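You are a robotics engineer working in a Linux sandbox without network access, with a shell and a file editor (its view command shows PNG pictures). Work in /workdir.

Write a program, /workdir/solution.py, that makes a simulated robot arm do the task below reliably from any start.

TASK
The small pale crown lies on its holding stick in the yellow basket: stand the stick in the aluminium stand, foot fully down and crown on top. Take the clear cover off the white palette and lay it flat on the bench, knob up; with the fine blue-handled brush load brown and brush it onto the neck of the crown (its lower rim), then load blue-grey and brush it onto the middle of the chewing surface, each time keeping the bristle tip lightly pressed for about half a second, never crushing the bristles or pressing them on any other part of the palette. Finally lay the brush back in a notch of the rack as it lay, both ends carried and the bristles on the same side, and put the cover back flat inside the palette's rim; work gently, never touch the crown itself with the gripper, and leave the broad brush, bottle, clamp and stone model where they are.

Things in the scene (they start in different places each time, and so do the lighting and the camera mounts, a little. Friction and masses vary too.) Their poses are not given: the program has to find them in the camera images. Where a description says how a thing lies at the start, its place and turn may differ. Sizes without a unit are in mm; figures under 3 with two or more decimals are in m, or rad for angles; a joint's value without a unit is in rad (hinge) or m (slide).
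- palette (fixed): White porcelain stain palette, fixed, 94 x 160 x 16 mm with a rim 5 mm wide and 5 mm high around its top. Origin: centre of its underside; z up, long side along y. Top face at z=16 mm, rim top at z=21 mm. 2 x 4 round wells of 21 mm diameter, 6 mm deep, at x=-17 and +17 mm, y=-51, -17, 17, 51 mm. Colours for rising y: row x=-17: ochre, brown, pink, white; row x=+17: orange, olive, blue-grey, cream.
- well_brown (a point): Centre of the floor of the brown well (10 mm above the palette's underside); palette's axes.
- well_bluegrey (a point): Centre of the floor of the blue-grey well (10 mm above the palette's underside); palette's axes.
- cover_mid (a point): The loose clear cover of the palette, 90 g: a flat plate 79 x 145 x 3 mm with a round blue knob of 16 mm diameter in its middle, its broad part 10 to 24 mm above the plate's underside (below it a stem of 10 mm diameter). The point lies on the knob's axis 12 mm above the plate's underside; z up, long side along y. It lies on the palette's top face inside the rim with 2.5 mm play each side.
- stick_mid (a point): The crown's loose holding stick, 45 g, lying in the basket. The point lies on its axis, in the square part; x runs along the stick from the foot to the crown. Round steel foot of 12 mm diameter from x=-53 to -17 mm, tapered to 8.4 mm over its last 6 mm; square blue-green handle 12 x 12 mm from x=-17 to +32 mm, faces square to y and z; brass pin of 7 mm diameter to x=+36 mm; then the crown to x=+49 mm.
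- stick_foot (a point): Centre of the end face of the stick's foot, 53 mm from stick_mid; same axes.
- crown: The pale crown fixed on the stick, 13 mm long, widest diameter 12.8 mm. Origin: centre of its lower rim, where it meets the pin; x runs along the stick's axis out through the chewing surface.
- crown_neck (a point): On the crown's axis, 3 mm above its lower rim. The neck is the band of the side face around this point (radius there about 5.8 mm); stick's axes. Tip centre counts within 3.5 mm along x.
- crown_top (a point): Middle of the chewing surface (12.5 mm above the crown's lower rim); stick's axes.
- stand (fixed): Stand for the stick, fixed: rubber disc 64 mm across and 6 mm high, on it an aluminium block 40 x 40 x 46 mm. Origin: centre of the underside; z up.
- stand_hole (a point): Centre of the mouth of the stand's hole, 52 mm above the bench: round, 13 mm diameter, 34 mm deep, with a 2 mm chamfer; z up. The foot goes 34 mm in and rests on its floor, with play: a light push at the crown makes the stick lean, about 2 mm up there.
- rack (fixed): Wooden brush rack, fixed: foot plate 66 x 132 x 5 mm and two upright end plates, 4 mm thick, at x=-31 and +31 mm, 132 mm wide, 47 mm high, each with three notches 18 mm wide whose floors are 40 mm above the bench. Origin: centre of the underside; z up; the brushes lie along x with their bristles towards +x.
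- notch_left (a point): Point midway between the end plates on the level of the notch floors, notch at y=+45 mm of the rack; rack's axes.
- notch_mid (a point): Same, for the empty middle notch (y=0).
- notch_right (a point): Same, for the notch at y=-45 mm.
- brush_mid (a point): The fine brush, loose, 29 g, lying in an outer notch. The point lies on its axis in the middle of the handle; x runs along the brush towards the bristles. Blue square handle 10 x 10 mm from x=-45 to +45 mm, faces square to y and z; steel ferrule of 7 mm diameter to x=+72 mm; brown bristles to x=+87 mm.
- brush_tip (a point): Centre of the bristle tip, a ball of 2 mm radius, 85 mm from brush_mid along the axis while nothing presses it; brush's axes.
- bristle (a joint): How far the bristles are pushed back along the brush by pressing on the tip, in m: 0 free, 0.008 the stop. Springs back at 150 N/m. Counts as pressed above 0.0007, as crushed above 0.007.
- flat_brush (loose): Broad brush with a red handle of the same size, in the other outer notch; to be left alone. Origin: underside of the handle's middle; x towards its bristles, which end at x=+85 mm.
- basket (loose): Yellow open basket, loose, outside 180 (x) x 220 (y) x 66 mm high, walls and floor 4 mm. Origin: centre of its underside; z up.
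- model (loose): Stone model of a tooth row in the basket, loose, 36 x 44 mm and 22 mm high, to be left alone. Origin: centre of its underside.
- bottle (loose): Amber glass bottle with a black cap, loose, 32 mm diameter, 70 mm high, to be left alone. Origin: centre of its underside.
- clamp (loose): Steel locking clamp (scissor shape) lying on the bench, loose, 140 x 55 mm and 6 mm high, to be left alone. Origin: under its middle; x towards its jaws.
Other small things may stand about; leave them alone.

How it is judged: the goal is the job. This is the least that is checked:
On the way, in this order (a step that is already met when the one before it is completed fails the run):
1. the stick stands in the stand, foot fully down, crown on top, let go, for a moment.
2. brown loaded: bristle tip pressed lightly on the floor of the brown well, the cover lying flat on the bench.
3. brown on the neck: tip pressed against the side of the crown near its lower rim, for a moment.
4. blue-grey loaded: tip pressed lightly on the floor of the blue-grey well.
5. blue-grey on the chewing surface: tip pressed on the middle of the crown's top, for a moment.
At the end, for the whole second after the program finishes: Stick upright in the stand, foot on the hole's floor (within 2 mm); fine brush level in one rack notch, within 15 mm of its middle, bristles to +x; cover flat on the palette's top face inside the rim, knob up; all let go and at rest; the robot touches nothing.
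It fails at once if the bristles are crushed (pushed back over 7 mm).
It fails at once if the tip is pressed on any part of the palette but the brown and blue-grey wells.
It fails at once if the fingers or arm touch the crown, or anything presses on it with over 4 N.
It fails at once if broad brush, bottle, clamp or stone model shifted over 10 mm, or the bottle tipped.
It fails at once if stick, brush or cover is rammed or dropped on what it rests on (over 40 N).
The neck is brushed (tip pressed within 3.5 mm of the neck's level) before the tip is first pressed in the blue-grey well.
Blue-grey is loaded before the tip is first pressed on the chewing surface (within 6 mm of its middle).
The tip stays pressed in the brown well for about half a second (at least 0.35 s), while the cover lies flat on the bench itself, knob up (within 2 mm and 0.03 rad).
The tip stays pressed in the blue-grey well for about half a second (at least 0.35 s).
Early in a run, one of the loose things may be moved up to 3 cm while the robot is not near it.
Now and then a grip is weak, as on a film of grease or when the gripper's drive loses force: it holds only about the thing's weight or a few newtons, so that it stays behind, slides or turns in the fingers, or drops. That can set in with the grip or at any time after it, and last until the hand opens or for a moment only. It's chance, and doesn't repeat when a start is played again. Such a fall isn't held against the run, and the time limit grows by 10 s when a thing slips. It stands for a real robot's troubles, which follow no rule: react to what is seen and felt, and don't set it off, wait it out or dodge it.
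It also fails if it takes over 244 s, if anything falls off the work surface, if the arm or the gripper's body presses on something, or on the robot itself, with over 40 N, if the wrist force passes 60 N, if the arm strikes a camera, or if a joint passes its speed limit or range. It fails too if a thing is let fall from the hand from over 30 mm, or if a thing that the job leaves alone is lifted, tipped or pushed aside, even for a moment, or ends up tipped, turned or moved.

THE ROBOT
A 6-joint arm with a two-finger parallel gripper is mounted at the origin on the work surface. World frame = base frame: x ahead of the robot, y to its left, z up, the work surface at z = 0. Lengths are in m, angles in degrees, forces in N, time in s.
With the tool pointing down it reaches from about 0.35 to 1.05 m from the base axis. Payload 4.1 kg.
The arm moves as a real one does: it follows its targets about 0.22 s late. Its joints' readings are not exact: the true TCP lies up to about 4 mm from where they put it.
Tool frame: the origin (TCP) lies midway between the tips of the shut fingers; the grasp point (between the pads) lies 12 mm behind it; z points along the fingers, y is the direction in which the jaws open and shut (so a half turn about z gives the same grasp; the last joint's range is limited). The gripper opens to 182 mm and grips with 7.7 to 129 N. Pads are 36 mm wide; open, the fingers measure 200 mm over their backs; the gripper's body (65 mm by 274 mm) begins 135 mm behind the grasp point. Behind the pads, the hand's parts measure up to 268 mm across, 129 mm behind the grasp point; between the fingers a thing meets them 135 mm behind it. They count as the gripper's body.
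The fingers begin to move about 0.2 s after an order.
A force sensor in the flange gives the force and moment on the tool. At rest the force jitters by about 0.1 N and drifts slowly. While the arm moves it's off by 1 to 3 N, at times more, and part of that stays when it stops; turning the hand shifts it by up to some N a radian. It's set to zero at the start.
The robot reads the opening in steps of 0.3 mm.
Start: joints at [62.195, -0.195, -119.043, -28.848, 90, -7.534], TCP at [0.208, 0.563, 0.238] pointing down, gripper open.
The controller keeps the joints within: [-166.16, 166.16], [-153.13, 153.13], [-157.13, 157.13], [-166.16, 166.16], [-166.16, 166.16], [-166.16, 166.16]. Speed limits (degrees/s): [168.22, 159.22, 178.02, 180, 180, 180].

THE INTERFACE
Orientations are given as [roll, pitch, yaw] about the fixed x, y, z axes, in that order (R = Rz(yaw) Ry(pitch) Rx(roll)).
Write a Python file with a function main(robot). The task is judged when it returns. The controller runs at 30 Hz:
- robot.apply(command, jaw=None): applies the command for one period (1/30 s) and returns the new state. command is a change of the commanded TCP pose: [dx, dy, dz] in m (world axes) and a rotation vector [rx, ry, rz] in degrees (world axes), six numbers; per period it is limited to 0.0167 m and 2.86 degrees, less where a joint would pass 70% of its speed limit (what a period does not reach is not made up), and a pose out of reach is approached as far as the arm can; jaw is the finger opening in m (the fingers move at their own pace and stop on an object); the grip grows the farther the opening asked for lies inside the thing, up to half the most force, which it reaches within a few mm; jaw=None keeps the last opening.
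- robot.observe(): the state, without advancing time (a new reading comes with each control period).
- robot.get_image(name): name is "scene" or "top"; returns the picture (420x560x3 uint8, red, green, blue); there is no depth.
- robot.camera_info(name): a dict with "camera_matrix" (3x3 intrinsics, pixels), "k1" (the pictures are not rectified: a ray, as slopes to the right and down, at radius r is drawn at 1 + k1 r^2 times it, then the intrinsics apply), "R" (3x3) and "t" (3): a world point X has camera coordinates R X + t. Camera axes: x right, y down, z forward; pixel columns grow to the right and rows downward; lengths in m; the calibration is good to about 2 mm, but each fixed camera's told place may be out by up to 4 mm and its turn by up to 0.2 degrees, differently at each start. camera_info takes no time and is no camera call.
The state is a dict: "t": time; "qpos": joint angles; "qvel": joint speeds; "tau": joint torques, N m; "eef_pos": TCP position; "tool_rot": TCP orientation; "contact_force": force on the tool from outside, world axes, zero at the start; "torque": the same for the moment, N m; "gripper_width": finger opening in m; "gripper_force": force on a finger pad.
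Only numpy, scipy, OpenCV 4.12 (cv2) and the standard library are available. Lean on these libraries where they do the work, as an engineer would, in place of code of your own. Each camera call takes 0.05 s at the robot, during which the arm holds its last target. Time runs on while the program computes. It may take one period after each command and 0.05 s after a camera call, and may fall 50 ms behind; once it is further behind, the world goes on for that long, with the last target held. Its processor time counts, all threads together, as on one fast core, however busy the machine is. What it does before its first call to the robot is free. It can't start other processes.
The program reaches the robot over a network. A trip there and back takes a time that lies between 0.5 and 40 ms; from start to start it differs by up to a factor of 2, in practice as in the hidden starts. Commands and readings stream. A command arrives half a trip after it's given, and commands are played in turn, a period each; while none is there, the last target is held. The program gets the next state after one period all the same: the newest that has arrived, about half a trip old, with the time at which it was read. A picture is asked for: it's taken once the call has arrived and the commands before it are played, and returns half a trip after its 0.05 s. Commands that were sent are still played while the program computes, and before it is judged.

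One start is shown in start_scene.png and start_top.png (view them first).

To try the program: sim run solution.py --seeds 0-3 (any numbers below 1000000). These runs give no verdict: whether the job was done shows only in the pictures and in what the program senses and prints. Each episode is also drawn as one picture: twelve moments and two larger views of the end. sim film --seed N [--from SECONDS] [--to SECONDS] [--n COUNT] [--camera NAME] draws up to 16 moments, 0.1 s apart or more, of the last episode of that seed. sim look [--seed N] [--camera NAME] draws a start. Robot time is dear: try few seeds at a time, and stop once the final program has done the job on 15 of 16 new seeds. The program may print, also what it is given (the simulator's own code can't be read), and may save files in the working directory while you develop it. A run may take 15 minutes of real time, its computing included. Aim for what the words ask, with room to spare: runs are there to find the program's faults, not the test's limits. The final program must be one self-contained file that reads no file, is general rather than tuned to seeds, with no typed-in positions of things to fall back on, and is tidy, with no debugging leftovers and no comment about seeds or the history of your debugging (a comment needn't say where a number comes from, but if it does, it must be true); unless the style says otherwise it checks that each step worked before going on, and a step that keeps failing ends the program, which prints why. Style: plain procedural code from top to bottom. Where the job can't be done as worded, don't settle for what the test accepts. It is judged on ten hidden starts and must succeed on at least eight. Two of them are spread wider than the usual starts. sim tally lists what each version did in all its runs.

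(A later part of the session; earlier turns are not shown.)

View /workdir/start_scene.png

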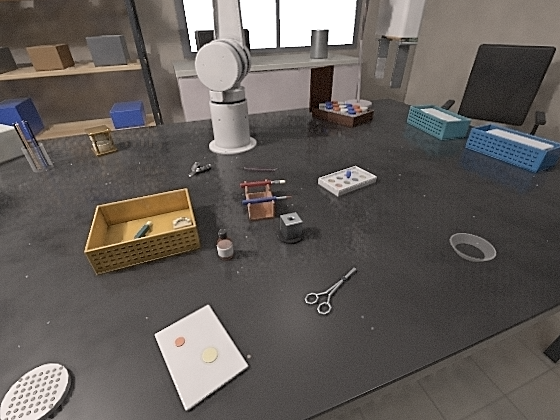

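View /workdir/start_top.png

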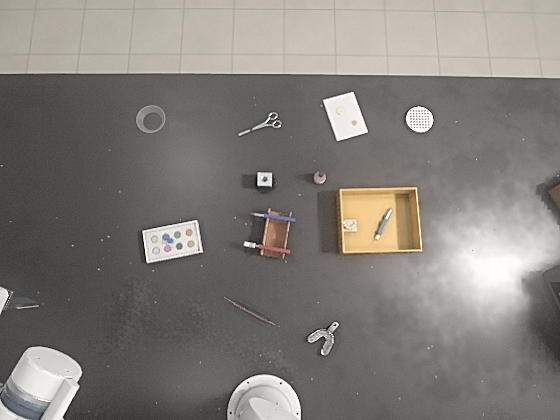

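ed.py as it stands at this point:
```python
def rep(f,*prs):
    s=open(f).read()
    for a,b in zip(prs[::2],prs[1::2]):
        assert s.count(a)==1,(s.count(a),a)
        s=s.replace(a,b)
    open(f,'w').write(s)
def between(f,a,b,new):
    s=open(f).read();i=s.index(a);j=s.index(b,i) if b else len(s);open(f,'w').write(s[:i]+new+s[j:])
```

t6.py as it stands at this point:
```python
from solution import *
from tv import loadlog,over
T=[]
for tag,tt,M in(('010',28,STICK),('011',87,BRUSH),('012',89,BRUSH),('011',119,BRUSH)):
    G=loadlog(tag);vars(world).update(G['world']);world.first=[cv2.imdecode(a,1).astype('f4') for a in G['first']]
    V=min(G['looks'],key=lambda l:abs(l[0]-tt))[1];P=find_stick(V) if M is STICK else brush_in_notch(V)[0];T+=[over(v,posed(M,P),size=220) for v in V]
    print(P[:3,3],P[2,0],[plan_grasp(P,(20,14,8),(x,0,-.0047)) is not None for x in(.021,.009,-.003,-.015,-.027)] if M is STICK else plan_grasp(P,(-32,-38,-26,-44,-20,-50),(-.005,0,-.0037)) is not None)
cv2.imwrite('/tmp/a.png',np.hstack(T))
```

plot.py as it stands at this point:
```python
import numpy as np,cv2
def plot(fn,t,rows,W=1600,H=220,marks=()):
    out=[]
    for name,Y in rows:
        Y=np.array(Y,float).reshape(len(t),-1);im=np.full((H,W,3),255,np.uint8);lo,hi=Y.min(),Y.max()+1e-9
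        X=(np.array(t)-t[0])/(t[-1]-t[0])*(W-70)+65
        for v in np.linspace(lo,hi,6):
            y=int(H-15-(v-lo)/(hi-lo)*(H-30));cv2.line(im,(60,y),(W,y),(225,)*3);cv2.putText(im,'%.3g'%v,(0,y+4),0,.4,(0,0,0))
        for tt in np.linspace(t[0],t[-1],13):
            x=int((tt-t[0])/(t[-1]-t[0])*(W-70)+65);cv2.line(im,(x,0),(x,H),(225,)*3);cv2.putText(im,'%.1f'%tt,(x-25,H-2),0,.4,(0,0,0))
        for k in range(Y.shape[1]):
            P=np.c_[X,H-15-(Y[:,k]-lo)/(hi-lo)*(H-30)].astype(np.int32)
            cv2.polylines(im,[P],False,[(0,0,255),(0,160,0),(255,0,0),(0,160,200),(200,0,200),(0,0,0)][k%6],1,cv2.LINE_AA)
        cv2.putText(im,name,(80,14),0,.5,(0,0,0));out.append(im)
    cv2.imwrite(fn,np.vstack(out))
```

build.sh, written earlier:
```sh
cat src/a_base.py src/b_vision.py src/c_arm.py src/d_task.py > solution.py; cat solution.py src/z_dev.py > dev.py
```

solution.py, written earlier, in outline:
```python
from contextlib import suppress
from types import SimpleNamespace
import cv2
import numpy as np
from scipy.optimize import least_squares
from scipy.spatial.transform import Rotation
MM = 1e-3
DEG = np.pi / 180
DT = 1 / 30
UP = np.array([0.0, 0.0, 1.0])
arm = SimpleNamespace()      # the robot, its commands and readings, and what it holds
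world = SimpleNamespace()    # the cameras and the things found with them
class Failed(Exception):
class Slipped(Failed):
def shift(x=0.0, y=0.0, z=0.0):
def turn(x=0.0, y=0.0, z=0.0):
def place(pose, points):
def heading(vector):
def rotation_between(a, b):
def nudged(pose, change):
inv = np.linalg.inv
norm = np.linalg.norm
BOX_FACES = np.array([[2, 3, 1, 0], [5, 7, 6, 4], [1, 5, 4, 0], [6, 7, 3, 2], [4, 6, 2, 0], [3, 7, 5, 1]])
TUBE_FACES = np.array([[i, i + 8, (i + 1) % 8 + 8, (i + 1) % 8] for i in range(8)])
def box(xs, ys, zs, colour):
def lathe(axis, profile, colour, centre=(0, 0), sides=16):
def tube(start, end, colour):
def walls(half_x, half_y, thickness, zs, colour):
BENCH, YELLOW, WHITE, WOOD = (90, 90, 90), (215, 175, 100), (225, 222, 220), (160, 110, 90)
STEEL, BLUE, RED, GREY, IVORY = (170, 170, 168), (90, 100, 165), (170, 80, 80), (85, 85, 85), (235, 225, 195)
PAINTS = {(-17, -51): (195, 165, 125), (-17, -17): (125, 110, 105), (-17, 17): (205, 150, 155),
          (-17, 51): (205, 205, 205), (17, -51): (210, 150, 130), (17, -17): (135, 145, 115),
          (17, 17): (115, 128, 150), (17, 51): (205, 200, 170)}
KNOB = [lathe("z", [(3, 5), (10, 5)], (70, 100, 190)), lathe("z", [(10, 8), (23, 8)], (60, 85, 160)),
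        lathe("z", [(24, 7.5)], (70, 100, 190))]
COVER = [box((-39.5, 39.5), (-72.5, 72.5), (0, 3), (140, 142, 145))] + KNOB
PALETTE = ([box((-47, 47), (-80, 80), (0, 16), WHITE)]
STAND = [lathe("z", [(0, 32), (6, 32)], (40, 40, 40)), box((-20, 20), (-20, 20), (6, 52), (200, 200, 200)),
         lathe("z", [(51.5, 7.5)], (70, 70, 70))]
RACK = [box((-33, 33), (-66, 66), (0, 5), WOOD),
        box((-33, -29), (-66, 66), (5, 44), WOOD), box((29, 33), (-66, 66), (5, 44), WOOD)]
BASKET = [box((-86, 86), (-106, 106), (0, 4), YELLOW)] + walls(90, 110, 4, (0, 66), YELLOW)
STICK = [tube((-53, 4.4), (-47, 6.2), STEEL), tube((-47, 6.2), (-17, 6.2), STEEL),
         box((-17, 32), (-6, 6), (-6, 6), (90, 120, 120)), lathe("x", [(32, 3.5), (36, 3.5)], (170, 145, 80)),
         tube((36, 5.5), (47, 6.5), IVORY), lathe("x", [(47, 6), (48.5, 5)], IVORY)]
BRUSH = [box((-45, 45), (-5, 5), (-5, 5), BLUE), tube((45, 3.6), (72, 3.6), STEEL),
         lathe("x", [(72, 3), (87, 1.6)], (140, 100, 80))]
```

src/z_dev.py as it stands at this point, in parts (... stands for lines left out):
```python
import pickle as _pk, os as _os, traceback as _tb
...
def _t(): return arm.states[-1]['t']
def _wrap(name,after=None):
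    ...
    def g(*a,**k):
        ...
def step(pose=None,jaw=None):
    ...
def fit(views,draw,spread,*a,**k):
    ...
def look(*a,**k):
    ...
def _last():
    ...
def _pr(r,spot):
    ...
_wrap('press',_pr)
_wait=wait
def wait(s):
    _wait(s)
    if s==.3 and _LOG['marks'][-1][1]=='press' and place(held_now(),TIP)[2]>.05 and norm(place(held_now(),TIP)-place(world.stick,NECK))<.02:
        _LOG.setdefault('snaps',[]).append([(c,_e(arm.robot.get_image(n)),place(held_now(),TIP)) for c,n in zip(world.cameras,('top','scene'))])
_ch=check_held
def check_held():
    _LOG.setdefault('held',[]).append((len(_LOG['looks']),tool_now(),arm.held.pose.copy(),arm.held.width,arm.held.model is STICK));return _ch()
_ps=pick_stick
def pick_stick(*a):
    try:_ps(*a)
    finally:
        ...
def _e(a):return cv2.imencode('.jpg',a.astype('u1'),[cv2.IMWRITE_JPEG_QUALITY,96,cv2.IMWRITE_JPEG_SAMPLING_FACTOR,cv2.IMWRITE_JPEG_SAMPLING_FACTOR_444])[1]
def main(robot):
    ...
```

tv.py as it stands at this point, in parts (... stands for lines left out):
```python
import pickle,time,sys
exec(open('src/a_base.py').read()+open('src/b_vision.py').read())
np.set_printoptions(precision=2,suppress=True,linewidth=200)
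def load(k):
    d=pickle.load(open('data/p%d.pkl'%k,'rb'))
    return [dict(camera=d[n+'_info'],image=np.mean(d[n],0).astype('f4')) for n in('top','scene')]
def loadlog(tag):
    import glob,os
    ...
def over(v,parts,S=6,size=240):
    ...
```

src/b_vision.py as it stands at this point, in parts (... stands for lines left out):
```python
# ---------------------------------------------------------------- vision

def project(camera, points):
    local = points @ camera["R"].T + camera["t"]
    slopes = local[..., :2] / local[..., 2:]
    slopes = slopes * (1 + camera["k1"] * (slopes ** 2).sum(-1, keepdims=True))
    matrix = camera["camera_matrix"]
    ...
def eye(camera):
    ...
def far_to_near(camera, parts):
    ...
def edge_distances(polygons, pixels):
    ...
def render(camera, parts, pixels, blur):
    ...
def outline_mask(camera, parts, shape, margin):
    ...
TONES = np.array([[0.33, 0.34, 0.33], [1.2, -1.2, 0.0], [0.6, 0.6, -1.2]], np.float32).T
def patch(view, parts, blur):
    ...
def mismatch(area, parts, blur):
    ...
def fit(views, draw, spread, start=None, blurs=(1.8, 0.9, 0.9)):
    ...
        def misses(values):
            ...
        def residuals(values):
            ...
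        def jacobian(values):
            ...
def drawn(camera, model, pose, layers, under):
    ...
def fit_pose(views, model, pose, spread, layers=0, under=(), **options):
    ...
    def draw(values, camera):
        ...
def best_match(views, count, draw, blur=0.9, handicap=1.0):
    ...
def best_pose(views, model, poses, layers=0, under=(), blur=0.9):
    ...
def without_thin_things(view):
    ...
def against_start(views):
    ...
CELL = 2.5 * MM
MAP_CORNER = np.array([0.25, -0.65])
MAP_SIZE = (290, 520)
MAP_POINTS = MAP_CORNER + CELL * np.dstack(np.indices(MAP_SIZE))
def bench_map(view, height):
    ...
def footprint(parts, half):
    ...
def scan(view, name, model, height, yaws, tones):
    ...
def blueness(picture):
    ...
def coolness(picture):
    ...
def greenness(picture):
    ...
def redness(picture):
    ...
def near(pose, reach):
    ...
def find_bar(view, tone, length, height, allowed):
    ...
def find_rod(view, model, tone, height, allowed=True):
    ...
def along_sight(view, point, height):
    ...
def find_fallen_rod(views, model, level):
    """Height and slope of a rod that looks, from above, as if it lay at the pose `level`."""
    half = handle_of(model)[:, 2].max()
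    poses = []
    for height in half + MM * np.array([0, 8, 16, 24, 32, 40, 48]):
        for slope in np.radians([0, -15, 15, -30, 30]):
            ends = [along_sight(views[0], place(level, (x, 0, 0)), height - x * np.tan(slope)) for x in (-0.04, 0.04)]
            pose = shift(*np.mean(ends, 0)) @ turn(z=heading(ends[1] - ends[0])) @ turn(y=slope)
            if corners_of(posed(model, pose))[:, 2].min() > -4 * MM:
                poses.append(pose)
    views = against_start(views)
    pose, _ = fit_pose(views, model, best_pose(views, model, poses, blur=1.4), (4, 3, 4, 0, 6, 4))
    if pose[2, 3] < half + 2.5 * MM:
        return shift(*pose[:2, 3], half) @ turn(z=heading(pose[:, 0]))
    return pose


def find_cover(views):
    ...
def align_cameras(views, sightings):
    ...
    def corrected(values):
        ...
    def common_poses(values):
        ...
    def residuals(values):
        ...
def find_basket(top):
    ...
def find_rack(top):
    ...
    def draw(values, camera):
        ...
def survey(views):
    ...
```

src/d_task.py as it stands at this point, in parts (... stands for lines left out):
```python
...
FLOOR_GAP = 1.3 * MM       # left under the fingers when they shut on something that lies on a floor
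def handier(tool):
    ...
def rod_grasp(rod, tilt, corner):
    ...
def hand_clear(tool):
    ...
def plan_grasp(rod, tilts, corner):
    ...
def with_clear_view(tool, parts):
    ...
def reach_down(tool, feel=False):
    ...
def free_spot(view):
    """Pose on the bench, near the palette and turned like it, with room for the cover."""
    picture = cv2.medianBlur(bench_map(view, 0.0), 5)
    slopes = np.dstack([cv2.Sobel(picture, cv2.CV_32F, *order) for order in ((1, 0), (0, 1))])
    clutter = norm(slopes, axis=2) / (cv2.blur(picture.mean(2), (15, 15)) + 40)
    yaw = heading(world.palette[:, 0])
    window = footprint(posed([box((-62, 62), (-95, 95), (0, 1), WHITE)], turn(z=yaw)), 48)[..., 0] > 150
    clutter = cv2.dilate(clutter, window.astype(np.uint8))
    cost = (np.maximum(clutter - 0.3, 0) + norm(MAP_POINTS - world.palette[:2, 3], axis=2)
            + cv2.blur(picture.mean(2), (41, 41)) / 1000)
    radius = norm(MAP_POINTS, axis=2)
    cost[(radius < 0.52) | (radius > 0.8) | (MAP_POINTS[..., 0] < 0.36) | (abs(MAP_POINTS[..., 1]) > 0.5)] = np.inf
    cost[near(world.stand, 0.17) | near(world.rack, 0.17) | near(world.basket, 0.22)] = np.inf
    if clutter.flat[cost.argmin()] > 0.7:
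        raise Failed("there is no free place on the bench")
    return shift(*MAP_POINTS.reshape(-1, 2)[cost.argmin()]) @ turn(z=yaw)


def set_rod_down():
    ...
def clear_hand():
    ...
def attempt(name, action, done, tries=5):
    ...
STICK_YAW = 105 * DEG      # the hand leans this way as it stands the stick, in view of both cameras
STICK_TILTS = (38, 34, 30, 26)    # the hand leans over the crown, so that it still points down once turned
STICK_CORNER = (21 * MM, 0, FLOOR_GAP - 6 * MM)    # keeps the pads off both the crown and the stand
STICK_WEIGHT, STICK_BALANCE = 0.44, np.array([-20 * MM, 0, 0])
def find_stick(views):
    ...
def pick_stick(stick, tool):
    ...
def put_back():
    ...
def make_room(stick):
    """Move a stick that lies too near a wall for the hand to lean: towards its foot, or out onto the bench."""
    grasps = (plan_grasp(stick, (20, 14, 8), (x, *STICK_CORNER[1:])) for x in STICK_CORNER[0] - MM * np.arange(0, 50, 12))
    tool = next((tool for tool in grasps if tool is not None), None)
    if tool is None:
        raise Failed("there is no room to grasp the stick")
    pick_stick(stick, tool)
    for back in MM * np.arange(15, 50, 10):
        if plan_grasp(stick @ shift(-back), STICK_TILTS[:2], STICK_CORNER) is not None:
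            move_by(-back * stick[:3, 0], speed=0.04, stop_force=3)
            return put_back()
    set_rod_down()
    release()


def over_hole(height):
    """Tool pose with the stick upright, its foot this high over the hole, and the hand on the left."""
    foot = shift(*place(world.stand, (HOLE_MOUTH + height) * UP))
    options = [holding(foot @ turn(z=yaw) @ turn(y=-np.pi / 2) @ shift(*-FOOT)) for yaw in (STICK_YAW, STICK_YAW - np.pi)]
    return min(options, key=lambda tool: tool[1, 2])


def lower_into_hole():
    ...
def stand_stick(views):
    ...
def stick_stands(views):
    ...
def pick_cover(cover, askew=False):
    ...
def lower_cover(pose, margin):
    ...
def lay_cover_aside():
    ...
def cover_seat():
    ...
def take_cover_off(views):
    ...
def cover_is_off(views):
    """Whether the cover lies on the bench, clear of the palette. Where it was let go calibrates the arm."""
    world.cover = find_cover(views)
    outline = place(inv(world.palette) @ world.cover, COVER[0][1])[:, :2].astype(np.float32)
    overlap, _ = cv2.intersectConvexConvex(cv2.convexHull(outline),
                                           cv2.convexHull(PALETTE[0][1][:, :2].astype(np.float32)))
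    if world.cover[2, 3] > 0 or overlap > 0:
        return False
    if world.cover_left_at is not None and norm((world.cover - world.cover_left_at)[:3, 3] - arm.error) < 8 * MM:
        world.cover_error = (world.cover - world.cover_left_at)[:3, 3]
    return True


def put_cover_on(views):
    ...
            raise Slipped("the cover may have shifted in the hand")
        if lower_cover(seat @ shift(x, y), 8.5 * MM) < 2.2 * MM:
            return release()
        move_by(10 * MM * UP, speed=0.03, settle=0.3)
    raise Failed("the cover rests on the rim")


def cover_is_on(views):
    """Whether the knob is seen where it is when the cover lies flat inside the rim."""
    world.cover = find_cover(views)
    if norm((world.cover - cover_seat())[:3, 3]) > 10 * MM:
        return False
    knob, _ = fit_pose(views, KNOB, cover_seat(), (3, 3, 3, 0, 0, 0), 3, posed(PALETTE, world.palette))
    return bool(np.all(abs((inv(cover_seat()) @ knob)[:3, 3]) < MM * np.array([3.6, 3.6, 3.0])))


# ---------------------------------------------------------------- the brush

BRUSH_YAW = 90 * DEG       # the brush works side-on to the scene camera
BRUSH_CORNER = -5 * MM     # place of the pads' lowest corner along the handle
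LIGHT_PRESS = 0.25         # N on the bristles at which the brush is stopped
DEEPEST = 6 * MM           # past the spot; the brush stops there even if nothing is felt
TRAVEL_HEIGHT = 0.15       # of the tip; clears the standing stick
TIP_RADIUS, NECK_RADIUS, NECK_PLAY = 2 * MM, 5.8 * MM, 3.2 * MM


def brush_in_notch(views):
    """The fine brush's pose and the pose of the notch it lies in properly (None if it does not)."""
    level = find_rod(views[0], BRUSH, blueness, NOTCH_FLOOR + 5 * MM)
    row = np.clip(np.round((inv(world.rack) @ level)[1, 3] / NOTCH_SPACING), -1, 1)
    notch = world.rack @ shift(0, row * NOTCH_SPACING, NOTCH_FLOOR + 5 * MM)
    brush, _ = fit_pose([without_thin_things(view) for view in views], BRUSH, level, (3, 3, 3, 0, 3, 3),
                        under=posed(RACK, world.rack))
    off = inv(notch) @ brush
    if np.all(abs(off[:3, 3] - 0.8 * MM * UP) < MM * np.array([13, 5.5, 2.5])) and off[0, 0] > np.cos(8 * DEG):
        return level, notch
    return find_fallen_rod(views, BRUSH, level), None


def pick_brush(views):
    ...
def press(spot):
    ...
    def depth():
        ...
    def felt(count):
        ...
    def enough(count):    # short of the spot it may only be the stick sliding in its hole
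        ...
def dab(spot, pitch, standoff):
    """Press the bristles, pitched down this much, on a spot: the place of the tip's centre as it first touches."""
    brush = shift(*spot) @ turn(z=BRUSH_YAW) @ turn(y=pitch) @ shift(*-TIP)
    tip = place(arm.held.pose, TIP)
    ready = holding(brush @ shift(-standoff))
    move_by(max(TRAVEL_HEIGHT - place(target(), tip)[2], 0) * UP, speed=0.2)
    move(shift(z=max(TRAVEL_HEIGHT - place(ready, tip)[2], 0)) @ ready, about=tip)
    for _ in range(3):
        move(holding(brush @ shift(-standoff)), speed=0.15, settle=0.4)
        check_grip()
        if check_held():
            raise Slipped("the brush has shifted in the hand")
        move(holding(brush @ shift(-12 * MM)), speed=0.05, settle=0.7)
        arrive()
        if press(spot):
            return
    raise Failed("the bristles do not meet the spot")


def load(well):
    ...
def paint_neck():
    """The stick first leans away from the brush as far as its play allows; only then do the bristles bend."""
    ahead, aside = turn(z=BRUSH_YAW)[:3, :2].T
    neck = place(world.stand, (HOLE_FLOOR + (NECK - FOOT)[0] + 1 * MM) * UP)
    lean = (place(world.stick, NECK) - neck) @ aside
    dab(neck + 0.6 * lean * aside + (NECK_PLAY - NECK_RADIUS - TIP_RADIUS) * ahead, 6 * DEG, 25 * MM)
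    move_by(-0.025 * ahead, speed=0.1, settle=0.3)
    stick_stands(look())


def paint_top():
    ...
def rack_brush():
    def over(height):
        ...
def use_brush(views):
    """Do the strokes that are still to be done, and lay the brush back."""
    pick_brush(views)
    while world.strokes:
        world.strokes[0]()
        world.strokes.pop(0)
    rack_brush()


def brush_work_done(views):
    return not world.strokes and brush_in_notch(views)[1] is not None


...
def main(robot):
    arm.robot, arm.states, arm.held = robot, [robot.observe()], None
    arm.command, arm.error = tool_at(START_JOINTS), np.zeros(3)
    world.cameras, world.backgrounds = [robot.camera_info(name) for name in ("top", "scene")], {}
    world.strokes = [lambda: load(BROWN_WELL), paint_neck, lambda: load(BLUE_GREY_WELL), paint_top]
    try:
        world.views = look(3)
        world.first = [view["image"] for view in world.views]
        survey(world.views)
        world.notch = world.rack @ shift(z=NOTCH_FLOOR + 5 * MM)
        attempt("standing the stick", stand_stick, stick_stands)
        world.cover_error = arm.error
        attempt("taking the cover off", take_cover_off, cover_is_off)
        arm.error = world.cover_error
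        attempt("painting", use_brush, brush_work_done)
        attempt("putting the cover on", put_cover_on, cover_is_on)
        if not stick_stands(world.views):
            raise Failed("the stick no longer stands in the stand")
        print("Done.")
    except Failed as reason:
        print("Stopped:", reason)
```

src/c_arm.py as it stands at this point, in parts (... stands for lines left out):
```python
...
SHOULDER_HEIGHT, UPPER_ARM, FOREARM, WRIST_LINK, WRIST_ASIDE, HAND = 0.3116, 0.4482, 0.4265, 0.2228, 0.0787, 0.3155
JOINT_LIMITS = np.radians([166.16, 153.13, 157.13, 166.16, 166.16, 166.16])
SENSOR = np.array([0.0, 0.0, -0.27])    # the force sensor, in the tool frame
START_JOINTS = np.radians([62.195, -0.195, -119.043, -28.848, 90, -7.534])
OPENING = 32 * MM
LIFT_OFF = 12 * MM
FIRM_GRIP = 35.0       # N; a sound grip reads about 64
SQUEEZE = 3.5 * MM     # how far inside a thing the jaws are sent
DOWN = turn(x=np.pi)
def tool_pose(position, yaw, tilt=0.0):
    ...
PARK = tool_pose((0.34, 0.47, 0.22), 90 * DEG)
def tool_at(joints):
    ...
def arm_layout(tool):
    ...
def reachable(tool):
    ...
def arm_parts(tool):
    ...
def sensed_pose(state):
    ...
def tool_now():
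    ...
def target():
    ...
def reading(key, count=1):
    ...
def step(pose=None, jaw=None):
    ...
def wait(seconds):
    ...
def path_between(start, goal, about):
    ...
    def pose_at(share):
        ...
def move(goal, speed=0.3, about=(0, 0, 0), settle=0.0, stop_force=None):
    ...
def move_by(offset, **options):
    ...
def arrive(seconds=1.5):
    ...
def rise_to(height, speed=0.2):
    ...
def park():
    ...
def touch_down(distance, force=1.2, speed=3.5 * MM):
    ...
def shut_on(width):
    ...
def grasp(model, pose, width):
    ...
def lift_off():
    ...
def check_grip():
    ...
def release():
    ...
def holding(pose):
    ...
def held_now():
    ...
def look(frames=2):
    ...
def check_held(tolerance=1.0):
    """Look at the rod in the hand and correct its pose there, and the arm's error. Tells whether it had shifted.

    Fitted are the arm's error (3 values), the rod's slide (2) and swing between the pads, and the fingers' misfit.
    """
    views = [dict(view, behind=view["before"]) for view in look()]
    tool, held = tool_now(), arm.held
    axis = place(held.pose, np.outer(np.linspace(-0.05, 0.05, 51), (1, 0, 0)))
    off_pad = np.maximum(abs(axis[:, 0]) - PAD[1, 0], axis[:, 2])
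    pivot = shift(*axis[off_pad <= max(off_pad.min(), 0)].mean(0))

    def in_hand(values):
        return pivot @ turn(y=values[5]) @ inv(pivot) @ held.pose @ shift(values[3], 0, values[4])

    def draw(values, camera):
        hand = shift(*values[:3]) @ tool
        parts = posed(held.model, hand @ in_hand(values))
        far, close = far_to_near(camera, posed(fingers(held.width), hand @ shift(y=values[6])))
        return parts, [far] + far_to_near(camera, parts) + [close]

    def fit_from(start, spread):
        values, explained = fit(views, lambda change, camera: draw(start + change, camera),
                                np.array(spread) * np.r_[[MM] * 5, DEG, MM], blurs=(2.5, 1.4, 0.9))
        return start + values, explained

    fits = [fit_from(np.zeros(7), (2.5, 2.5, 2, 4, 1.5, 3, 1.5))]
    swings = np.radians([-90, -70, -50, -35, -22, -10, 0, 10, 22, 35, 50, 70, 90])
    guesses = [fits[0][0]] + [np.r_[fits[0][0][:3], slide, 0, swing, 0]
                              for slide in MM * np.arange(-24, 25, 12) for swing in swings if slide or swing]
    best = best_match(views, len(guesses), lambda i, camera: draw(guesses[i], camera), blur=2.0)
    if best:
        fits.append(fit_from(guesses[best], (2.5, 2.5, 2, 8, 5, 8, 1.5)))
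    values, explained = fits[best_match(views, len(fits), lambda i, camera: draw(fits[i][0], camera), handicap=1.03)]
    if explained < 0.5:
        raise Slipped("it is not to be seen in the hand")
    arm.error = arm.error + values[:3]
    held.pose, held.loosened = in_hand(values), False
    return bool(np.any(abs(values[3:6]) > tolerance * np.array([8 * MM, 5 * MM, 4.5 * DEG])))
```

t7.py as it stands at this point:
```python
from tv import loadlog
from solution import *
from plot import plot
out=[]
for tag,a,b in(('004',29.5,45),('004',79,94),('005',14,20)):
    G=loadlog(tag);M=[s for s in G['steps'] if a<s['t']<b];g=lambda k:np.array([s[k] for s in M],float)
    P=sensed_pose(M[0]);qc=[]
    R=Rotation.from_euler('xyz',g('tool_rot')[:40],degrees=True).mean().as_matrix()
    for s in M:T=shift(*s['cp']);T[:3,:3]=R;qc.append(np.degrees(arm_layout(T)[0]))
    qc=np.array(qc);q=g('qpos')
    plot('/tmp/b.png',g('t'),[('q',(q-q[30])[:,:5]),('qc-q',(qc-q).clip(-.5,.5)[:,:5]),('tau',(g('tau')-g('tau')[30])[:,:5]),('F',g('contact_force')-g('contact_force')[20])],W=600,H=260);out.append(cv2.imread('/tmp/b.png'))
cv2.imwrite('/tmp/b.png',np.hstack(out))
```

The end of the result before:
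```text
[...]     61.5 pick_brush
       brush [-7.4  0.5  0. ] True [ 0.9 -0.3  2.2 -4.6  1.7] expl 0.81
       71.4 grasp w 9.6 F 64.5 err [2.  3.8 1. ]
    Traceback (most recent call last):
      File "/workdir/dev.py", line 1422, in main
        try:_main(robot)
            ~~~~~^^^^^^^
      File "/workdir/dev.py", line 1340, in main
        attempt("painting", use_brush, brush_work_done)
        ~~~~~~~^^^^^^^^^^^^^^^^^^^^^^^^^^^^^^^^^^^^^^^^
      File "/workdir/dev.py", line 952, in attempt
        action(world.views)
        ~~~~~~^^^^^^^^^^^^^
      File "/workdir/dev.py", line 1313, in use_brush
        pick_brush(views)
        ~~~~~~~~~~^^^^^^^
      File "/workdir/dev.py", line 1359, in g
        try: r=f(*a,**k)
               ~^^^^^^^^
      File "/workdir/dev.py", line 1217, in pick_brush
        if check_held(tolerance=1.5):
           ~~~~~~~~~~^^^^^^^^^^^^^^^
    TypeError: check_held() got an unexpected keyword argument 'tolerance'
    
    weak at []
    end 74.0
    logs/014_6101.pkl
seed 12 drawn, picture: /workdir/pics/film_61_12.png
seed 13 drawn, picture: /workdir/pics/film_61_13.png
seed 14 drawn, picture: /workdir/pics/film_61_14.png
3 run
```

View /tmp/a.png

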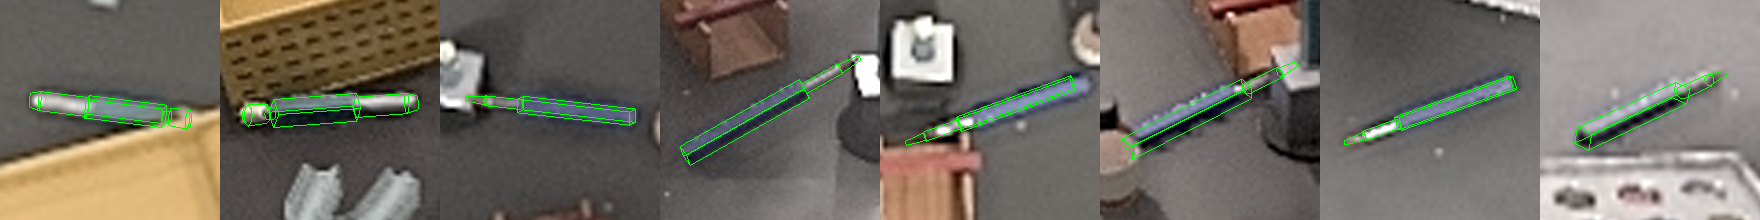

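```bash
cd /workdir; python3 - <<'E'
from ed import *
rep('src/z_dev.py','def check_held():','def check_held(**k):','return _ch()','return _ch(**k)')
rep('src/b_vision.py','best_pose(views, model, poses, blur=1.4), (4, 3, 4, 0, 6, 4))','best_pose(views, model, poses, blur=1.4), (3, 2, 3, 0, 5, 3), blurs=(0.9, 0.9))')
f='src/d_task.py'
between(f,'def cover_is_on','# ------------','''def knob_offset(views):
    knob, _ = fit_pose(views, KNOB, cover_seat(), (3, 3, 3, 0, 0, 0), 3, posed(PALETTE, world.palette))
    return (inv(cover_seat()) @ knob)[:3, 3]


def cover_is_on(views):
    """Whether the knob is seen within the cover's play of the palette's middle, and as low as at the start."""
    world.cover = find_cover(views)
    if norm((world.cover - cover_seat())[:3, 3]) > 10 * MM:
        return False
    return bool(np.all(abs(knob_offset(views) - world.knob_height * UP) < MM * np.array([3.8, 3.8, 2.0])))


''')
rep(f,'''        world.notch = world.rack @ shift(z=NOTCH_FLOOR + 5 * MM)
''','''        world.notch = world.rack @ shift(z=NOTCH_FLOOR + 5 * MM)
        world.knob_height = knob_offset(world.views)[2]
''','''    if np.all(abs(off[:3, 3] - 0.8 * MM * UP) < MM * np.array([13, 5.5, 2.5])) and off[0, 0] > np.cos(8 * DEG):
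''','''    in_place = np.all(abs(off[:3, 3] - 1 * MM * UP) < MM * np.array([13, 5.5, 3]))
    if in_place and off[0, 0] > np.cos(9 * DEG) and abs(off[2, 0]) < 4 * DEG:
''')
E
sh build.sh; python3 t6.py; (cat dev.py; echo "_DROPS+=[['lift_off',4,2.2]]") > devA.py;  sim run devA.py --seeds 12 | grep -v 'held False'
```

View /tmp/a.png

```text
[ 0.59 -0.29  0.01] 0.0 [False, False, False, False, True]
[ 0.68 -0.07  0.02] 0.3857571056637532 True
[ 0.62 -0.1   0.01] 0.0 True
[0.42 0.32 0.01] 0.0 True
seed 12: ran (192.39 s, 10.39 s of it while the program computed)
  peaks (forces smoothed over 0.04 s; joint_speed as a share of its limit): {'wrist_N': 10.97, 'joint_speed': 0.47}
  printed:
    0.0 stand_stick
       14.7 touch True 4.689326990599135
       19.2 grasp w 11.2 F 64.3 err [ 0.   0.  -0.7]
       carried 1.18 tilt 38
    29.4 lower_into_hole
       37.5 foot [ 1.  -1.  18.3] pad 61.3
       standing True [ 0.9 -7.6 -8.1] expl 0.94
    42.8 take_cover_off
       cover on True [-0.8  0.5 -0.4] expl 0.92
       50.7 grasp w 14.7 F 64.5 err [ 4.8  1.6 -0.9]
       58.1 touch True [365.1 375.1   0.1]
       cover off True [366.7 375.8   0. ] yaw -0.3 expl 0.96 err [ 6.3  2.2 -1. ]
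    61.9 pick_brush
       brush [-2.2  1.   0. ] True [ 1.3  0.1  0.2 -3.7 -2.6] expl 0.88
       71.4 grasp w 9.6 F 64.5 err [ 6.3  2.2 -1. ]
    74.0 load
       press True depth 6.5 F 0.47 travel 4.3 t>.12N 0.97 off [ 0.2  0.2 -6.6]
    84.5 paint_neck
       press True depth 4.9 F 0.27 travel 5.7 t>.12N 1.23 off [-0.8  4.9 -0.6]
       standing True [ 1.6 24.8 -9.5] expl 0.96
    96.6 load
       press True depth 5.9 F 0.33 travel 3.9 t>.12N 0.87 off [-0.1  0.7 -5.9]
    107.3 paint_top
       press True depth 4.7 F 0.41 travel 3.5 t>.12N 0.83 off [-0.1  0.5 -4.7]
    116.6 rack_brush
       125.8 touch True [476.   11.6  46.6]
       brush [ 2.1 -0.5  0. ] True [ 1.3  0.1  0.3  0.6 -1.1] expl 0.86
    130.2 put_cover_on
       cover off True [366.7 375.8   0. ] yaw -0.3 expl 0.96 err [ 6.3  2.2 -1. ]
       138.8 grasp w 14.7 F 64.5 err [ 6.3  2.2 -1. ]
    141.0 INJECT ['lift_off', 4, 2.2, 0, np.float64(0.014674)] [403.9 362.5  52.4]
    141.6   !! put_cover_on the hand is empty
    putting the cover on: the hand is empty
       cover on False [-0.8  0.5 -3.3] expl 0.86
    145.0 put_cover_on
       cover off False [448.3 336.3  20.7] yaw -0.0 expl 0.86 err [ 6.3  2.2 -1. ]
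    145.0 take_cover_off
       cover on False [-0.8  0.5 -3.3] expl 0.86
       153.8 grasp w 14.4 F 64.5 err [ 6.3  2.2 -1. ]
       165.6 touch True [610.1 290.   -0.1]
       cover on False [ 0.   0.4 19.5] expl 0.95
    170.4 put_cover_on
       cover off True [610.4 287.9   0. ] yaw 1.1 expl 0.95 err [ 6.3  2.2 -1. ]
       179.1 grasp w 14.7 F 64.5 err [ 6.3  2.2 -1. ]
       186.3 touch True [482.8 318.4  15.7]
       cover on True [-0.1  1.3 -0.2] expl 0.92
       standing True [ 1.2 13.1  4.4] expl 0.93
    Done.
    weak at [141.3]
    end 190.3
    logs/017_6820.pkl
seed 12 drawn, picture: /workdir/pics/film_62_12.png
1 run
```

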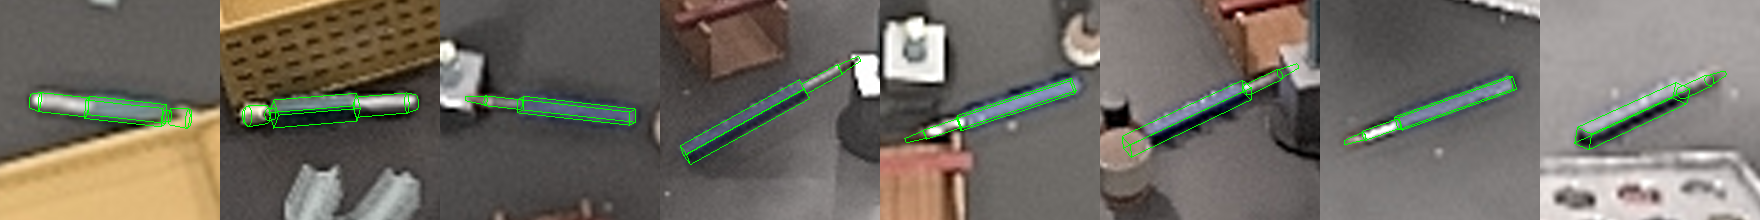

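```bash
cd /workdir; cat > t8.py <<'E'
import sys
from solution import *
from tv import loadlog
from plot import plot
np.set_printoptions(precision=2,suppress=True)
ims=[]
for tag in sys.argv[1:]:
    G=loadlog(tag);S=G['steps'];row=[]
    for t in [t for t,n in G['marks'] if n=='press']:
        i=max(j for j,s in enumerate(S) if s['t']<=t+1e-3);M=S[i-10:i+200];T=[sensed_pose(s) for s in M]
        H=G['held'][[k for k,h in enumerate(G['held']) if G['looks'][h[0]][0]<t][-1]][2]
        ax=(T[10]@H)[:3,0];tip=np.array([place(x@H,TIP) for x in T]);d=(tip-tip[10])@ax*1e3;e=int(np.argmax(d<np.maximum.accumulate(d)-.4))-1
        lv=np.cross(tip[10]-place(T[10],SENSOR),-ax);tq=np.array([s['torque'] for s in M]);F=(tq-tq[:10].mean(0))@lv/(lv@lv);fa=-np.array([s['contact_force'] for s in M])@ax;fa-=fa[10:50].mean()
        x=d[:e]-d[e-1];im=np.full((200,230,3),255,'u1')
        for v in range(-10,1):cv2.line(im,(220+v*20,0),(220+v*20,200),(225,)*3)
        for v in range(0,8):cv2.line(im,(0,170-v*22),(230,170-v*22),(225,)*3)
        for a,b in zip(x,np.convolve(fa,np.ones(5)/5,'same')):cv2.circle(im,(int(220+a*20),int(170-b*22/.15)),1,(255,150,150),-1)
        for a,b in zip(x,F):cv2.circle(im,(int(220+a*20),int(170-b*22/.15)),2,(0,0,255),-1)
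        cv2.putText(im,tag,(2,12),0,.45,(0,0,0));row.append(im)
    row+=[np.zeros((200,230,3),'u1')]*4;ims.append(np.hstack(row[:4]))
ims+=[ims[0]*0]*(len(ims)%2);cv2.imwrite('/tmp/a.png',np.vstack([np.hstack(ims[i:i+2]) for i in range(0,len(ims),2)]))
E
python3 t8.py 006 007 008 009 011 012 017
```

View /tmp/a.png

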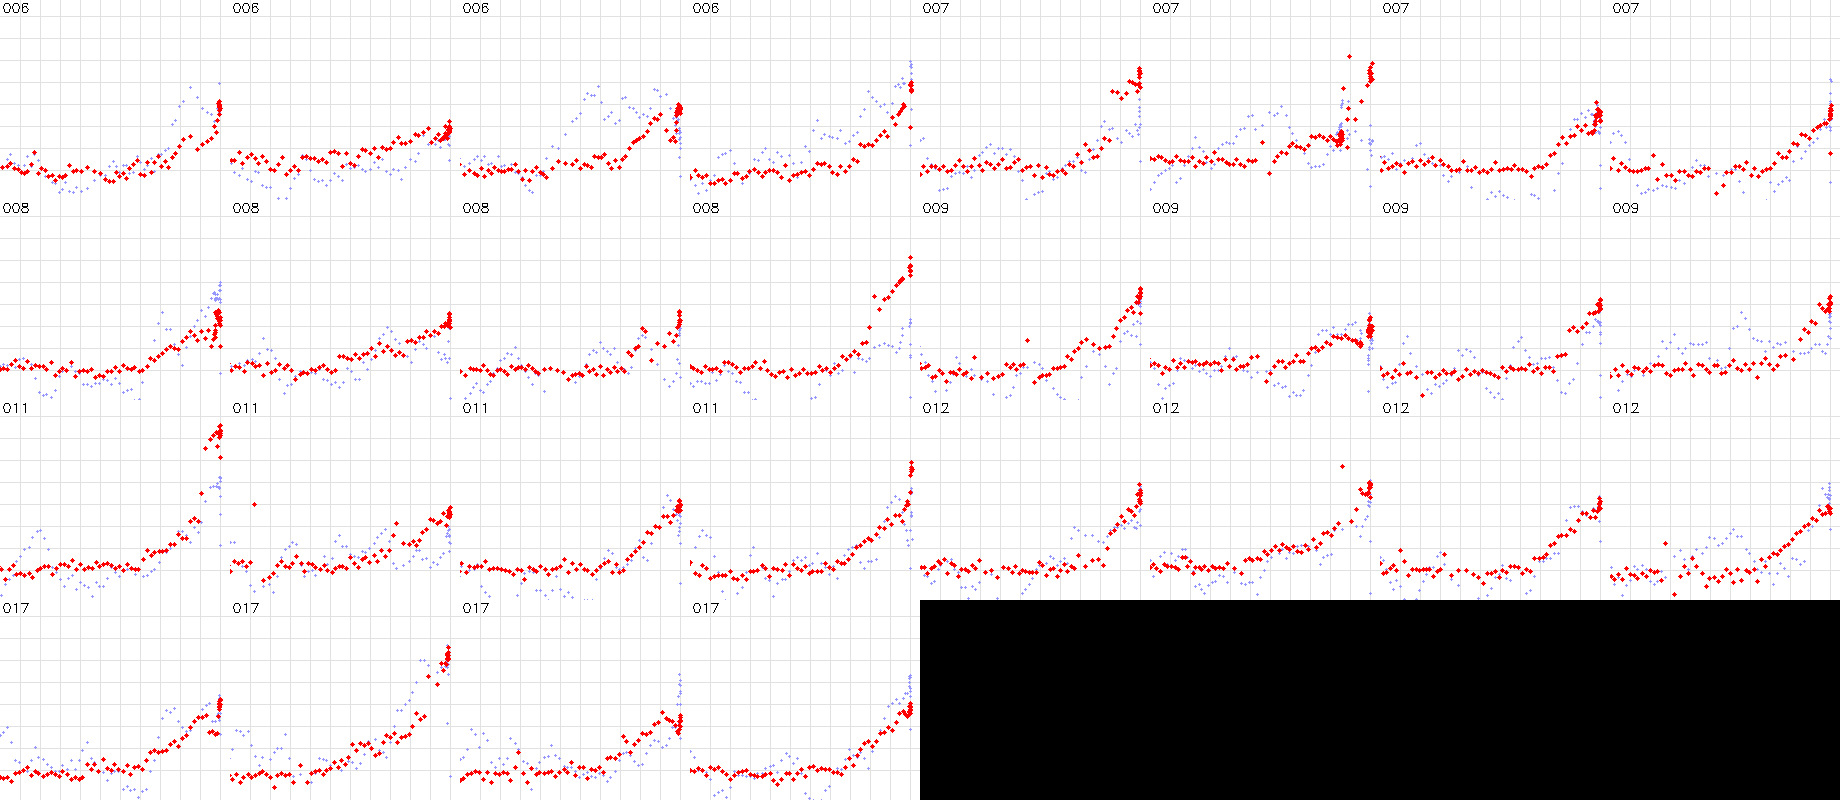

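```bash
cd /workdir; python3 - <<'E'
from ed import *
f='src/d_task.py'
rep(f,'LIGHT_PRESS = 0.25 ','LIGHT_PRESS = 0.19 ','else 1.5)','else 1.6)','''            wait(0.3)
            pressed''','''            wait(0.27)
            pressed''','''    stick_stands(look())
''','''    if not stick_stands(look()):    # also measures the lean that the brush has given it
        raise Failed("the stick is not seen standing")
''','''    if world.cover_left_at is not None and norm((world.cover - world.cover_left_at)[:3, 3] - arm.error) < 8 * MM:
        world.cover_error = (world.cover - world.cover_left_at)[:3, 3]
''','''    if world.cover_left_at is not None:
        error = (world.cover - world.cover_left_at)[:3, 3]
        if np.all(abs(error - arm.error) < MM * np.array([6, 6, 3])):
            world.cover_error = error
''','''    cost[near(world.stand, 0.17) | near(world.rack, 0.17) | near(world.basket, 0.22)] = np.inf
''','''    past_stand = norm((MAP_POINTS + world.palette[:2, 3]) / 2 - world.stand[:2, 3], axis=2) < 0.13
    cost[past_stand | near(world.stand, 0.17) | near(world.rack, 0.17) | near(world.basket, 0.22)] = np.inf
''','''    while world.strokes:
        world.strokes[0]()
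        world.strokes.pop(0)
''','''    if world.strokes_done < 1:
        load(BROWN_WELL)
    if world.strokes_done < 2:
        paint_neck()
    if world.strokes_done < 3:
        load(BLUE_GREY_WELL)
    if world.strokes_done < 4:
        paint_top()
''','not world.strokes and','world.strokes_done == 4 and','''    world.strokes = [lambda: load(BROWN_WELL), paint_neck, lambda: load(BLUE_GREY_WELL), paint_top]
''','''    world.strokes_done = 0
''','''        if press(spot):
            return
''','''        if press(spot):
            world.strokes_done += 1
            return
''','''    grasps = (plan_grasp(stick, (20, 14, 8), (x, *STICK_CORNER[1:])) for x in STICK_CORNER[0] - MM * np.arange(0, 50, 12))
''','''    grasps = (plan_grasp(stick, (20, 14, 8), np.add(STICK_CORNER, (-back, 0, 0))) for back in MM * np.arange(0, 50, 12))
''','''    options = [holding(foot @ turn(z=yaw) @ turn(y=-np.pi / 2) @ shift(*-FOOT)) for yaw in (STICK_YAW, STICK_YAW - np.pi)]
''','''    options = [holding(foot @ turn(z=STICK_YAW + half) @ turn(y=-np.pi / 2) @ shift(*-FOOT)) for half in (0, np.pi)]
''')
rep('src/c_arm.py','explained < 0.5','explained < 0.4')
rep('src/z_dev.py','s==.3 and','s==.27 and')
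E
sh build.sh; cat > t9.py <<'E'
from solution import *
from tv import load,loadlog
import pickle,glob
R=pickle.load(open('lay.pkl','rb'));T=[]
for k,r in enumerate(R):
    vars(world).update(r);v=dict(load(k)[0],camera=r['cams'][0]);s=free_spot(v);im=v['image'].astype('u1')[:,:,::-1].copy()
    cv2.polylines(im,[cv2.convexHull(project(v['camera'],place(s,COVER[0][1])).astype('i4'))],True,(0,255,0));T.append(im[100:320,80:300])
cv2.imwrite('/tmp/a.png',np.vstack([np.hstack(T[i:i+8]) for i in range(0,40,8)]));T=[]
for fn in sorted(glob.glob('logs/*'))[2:]:
    G=loadlog(fn[5:8]);a=G['looks'][0][1][0]['image'];c=[V[0]['image'] for t,V in G['looks'] if t>25 and not V[0]['hidden'][120:280,150:440].any()]
    if c:T.append(np.dstack([a.mean(2),a.mean(2),c[0].mean(2)])[90:310,130:460].astype('u1'))
T+=[T[0]*0]*(-len(T)%5);cv2.imwrite('/tmp/b.png',np.vstack([np.hstack(T[i:i+5]) for i in range(0,len(T),5)]))
E
python3 t9.py
```

View /tmp/a.png

View /tmp/b.png

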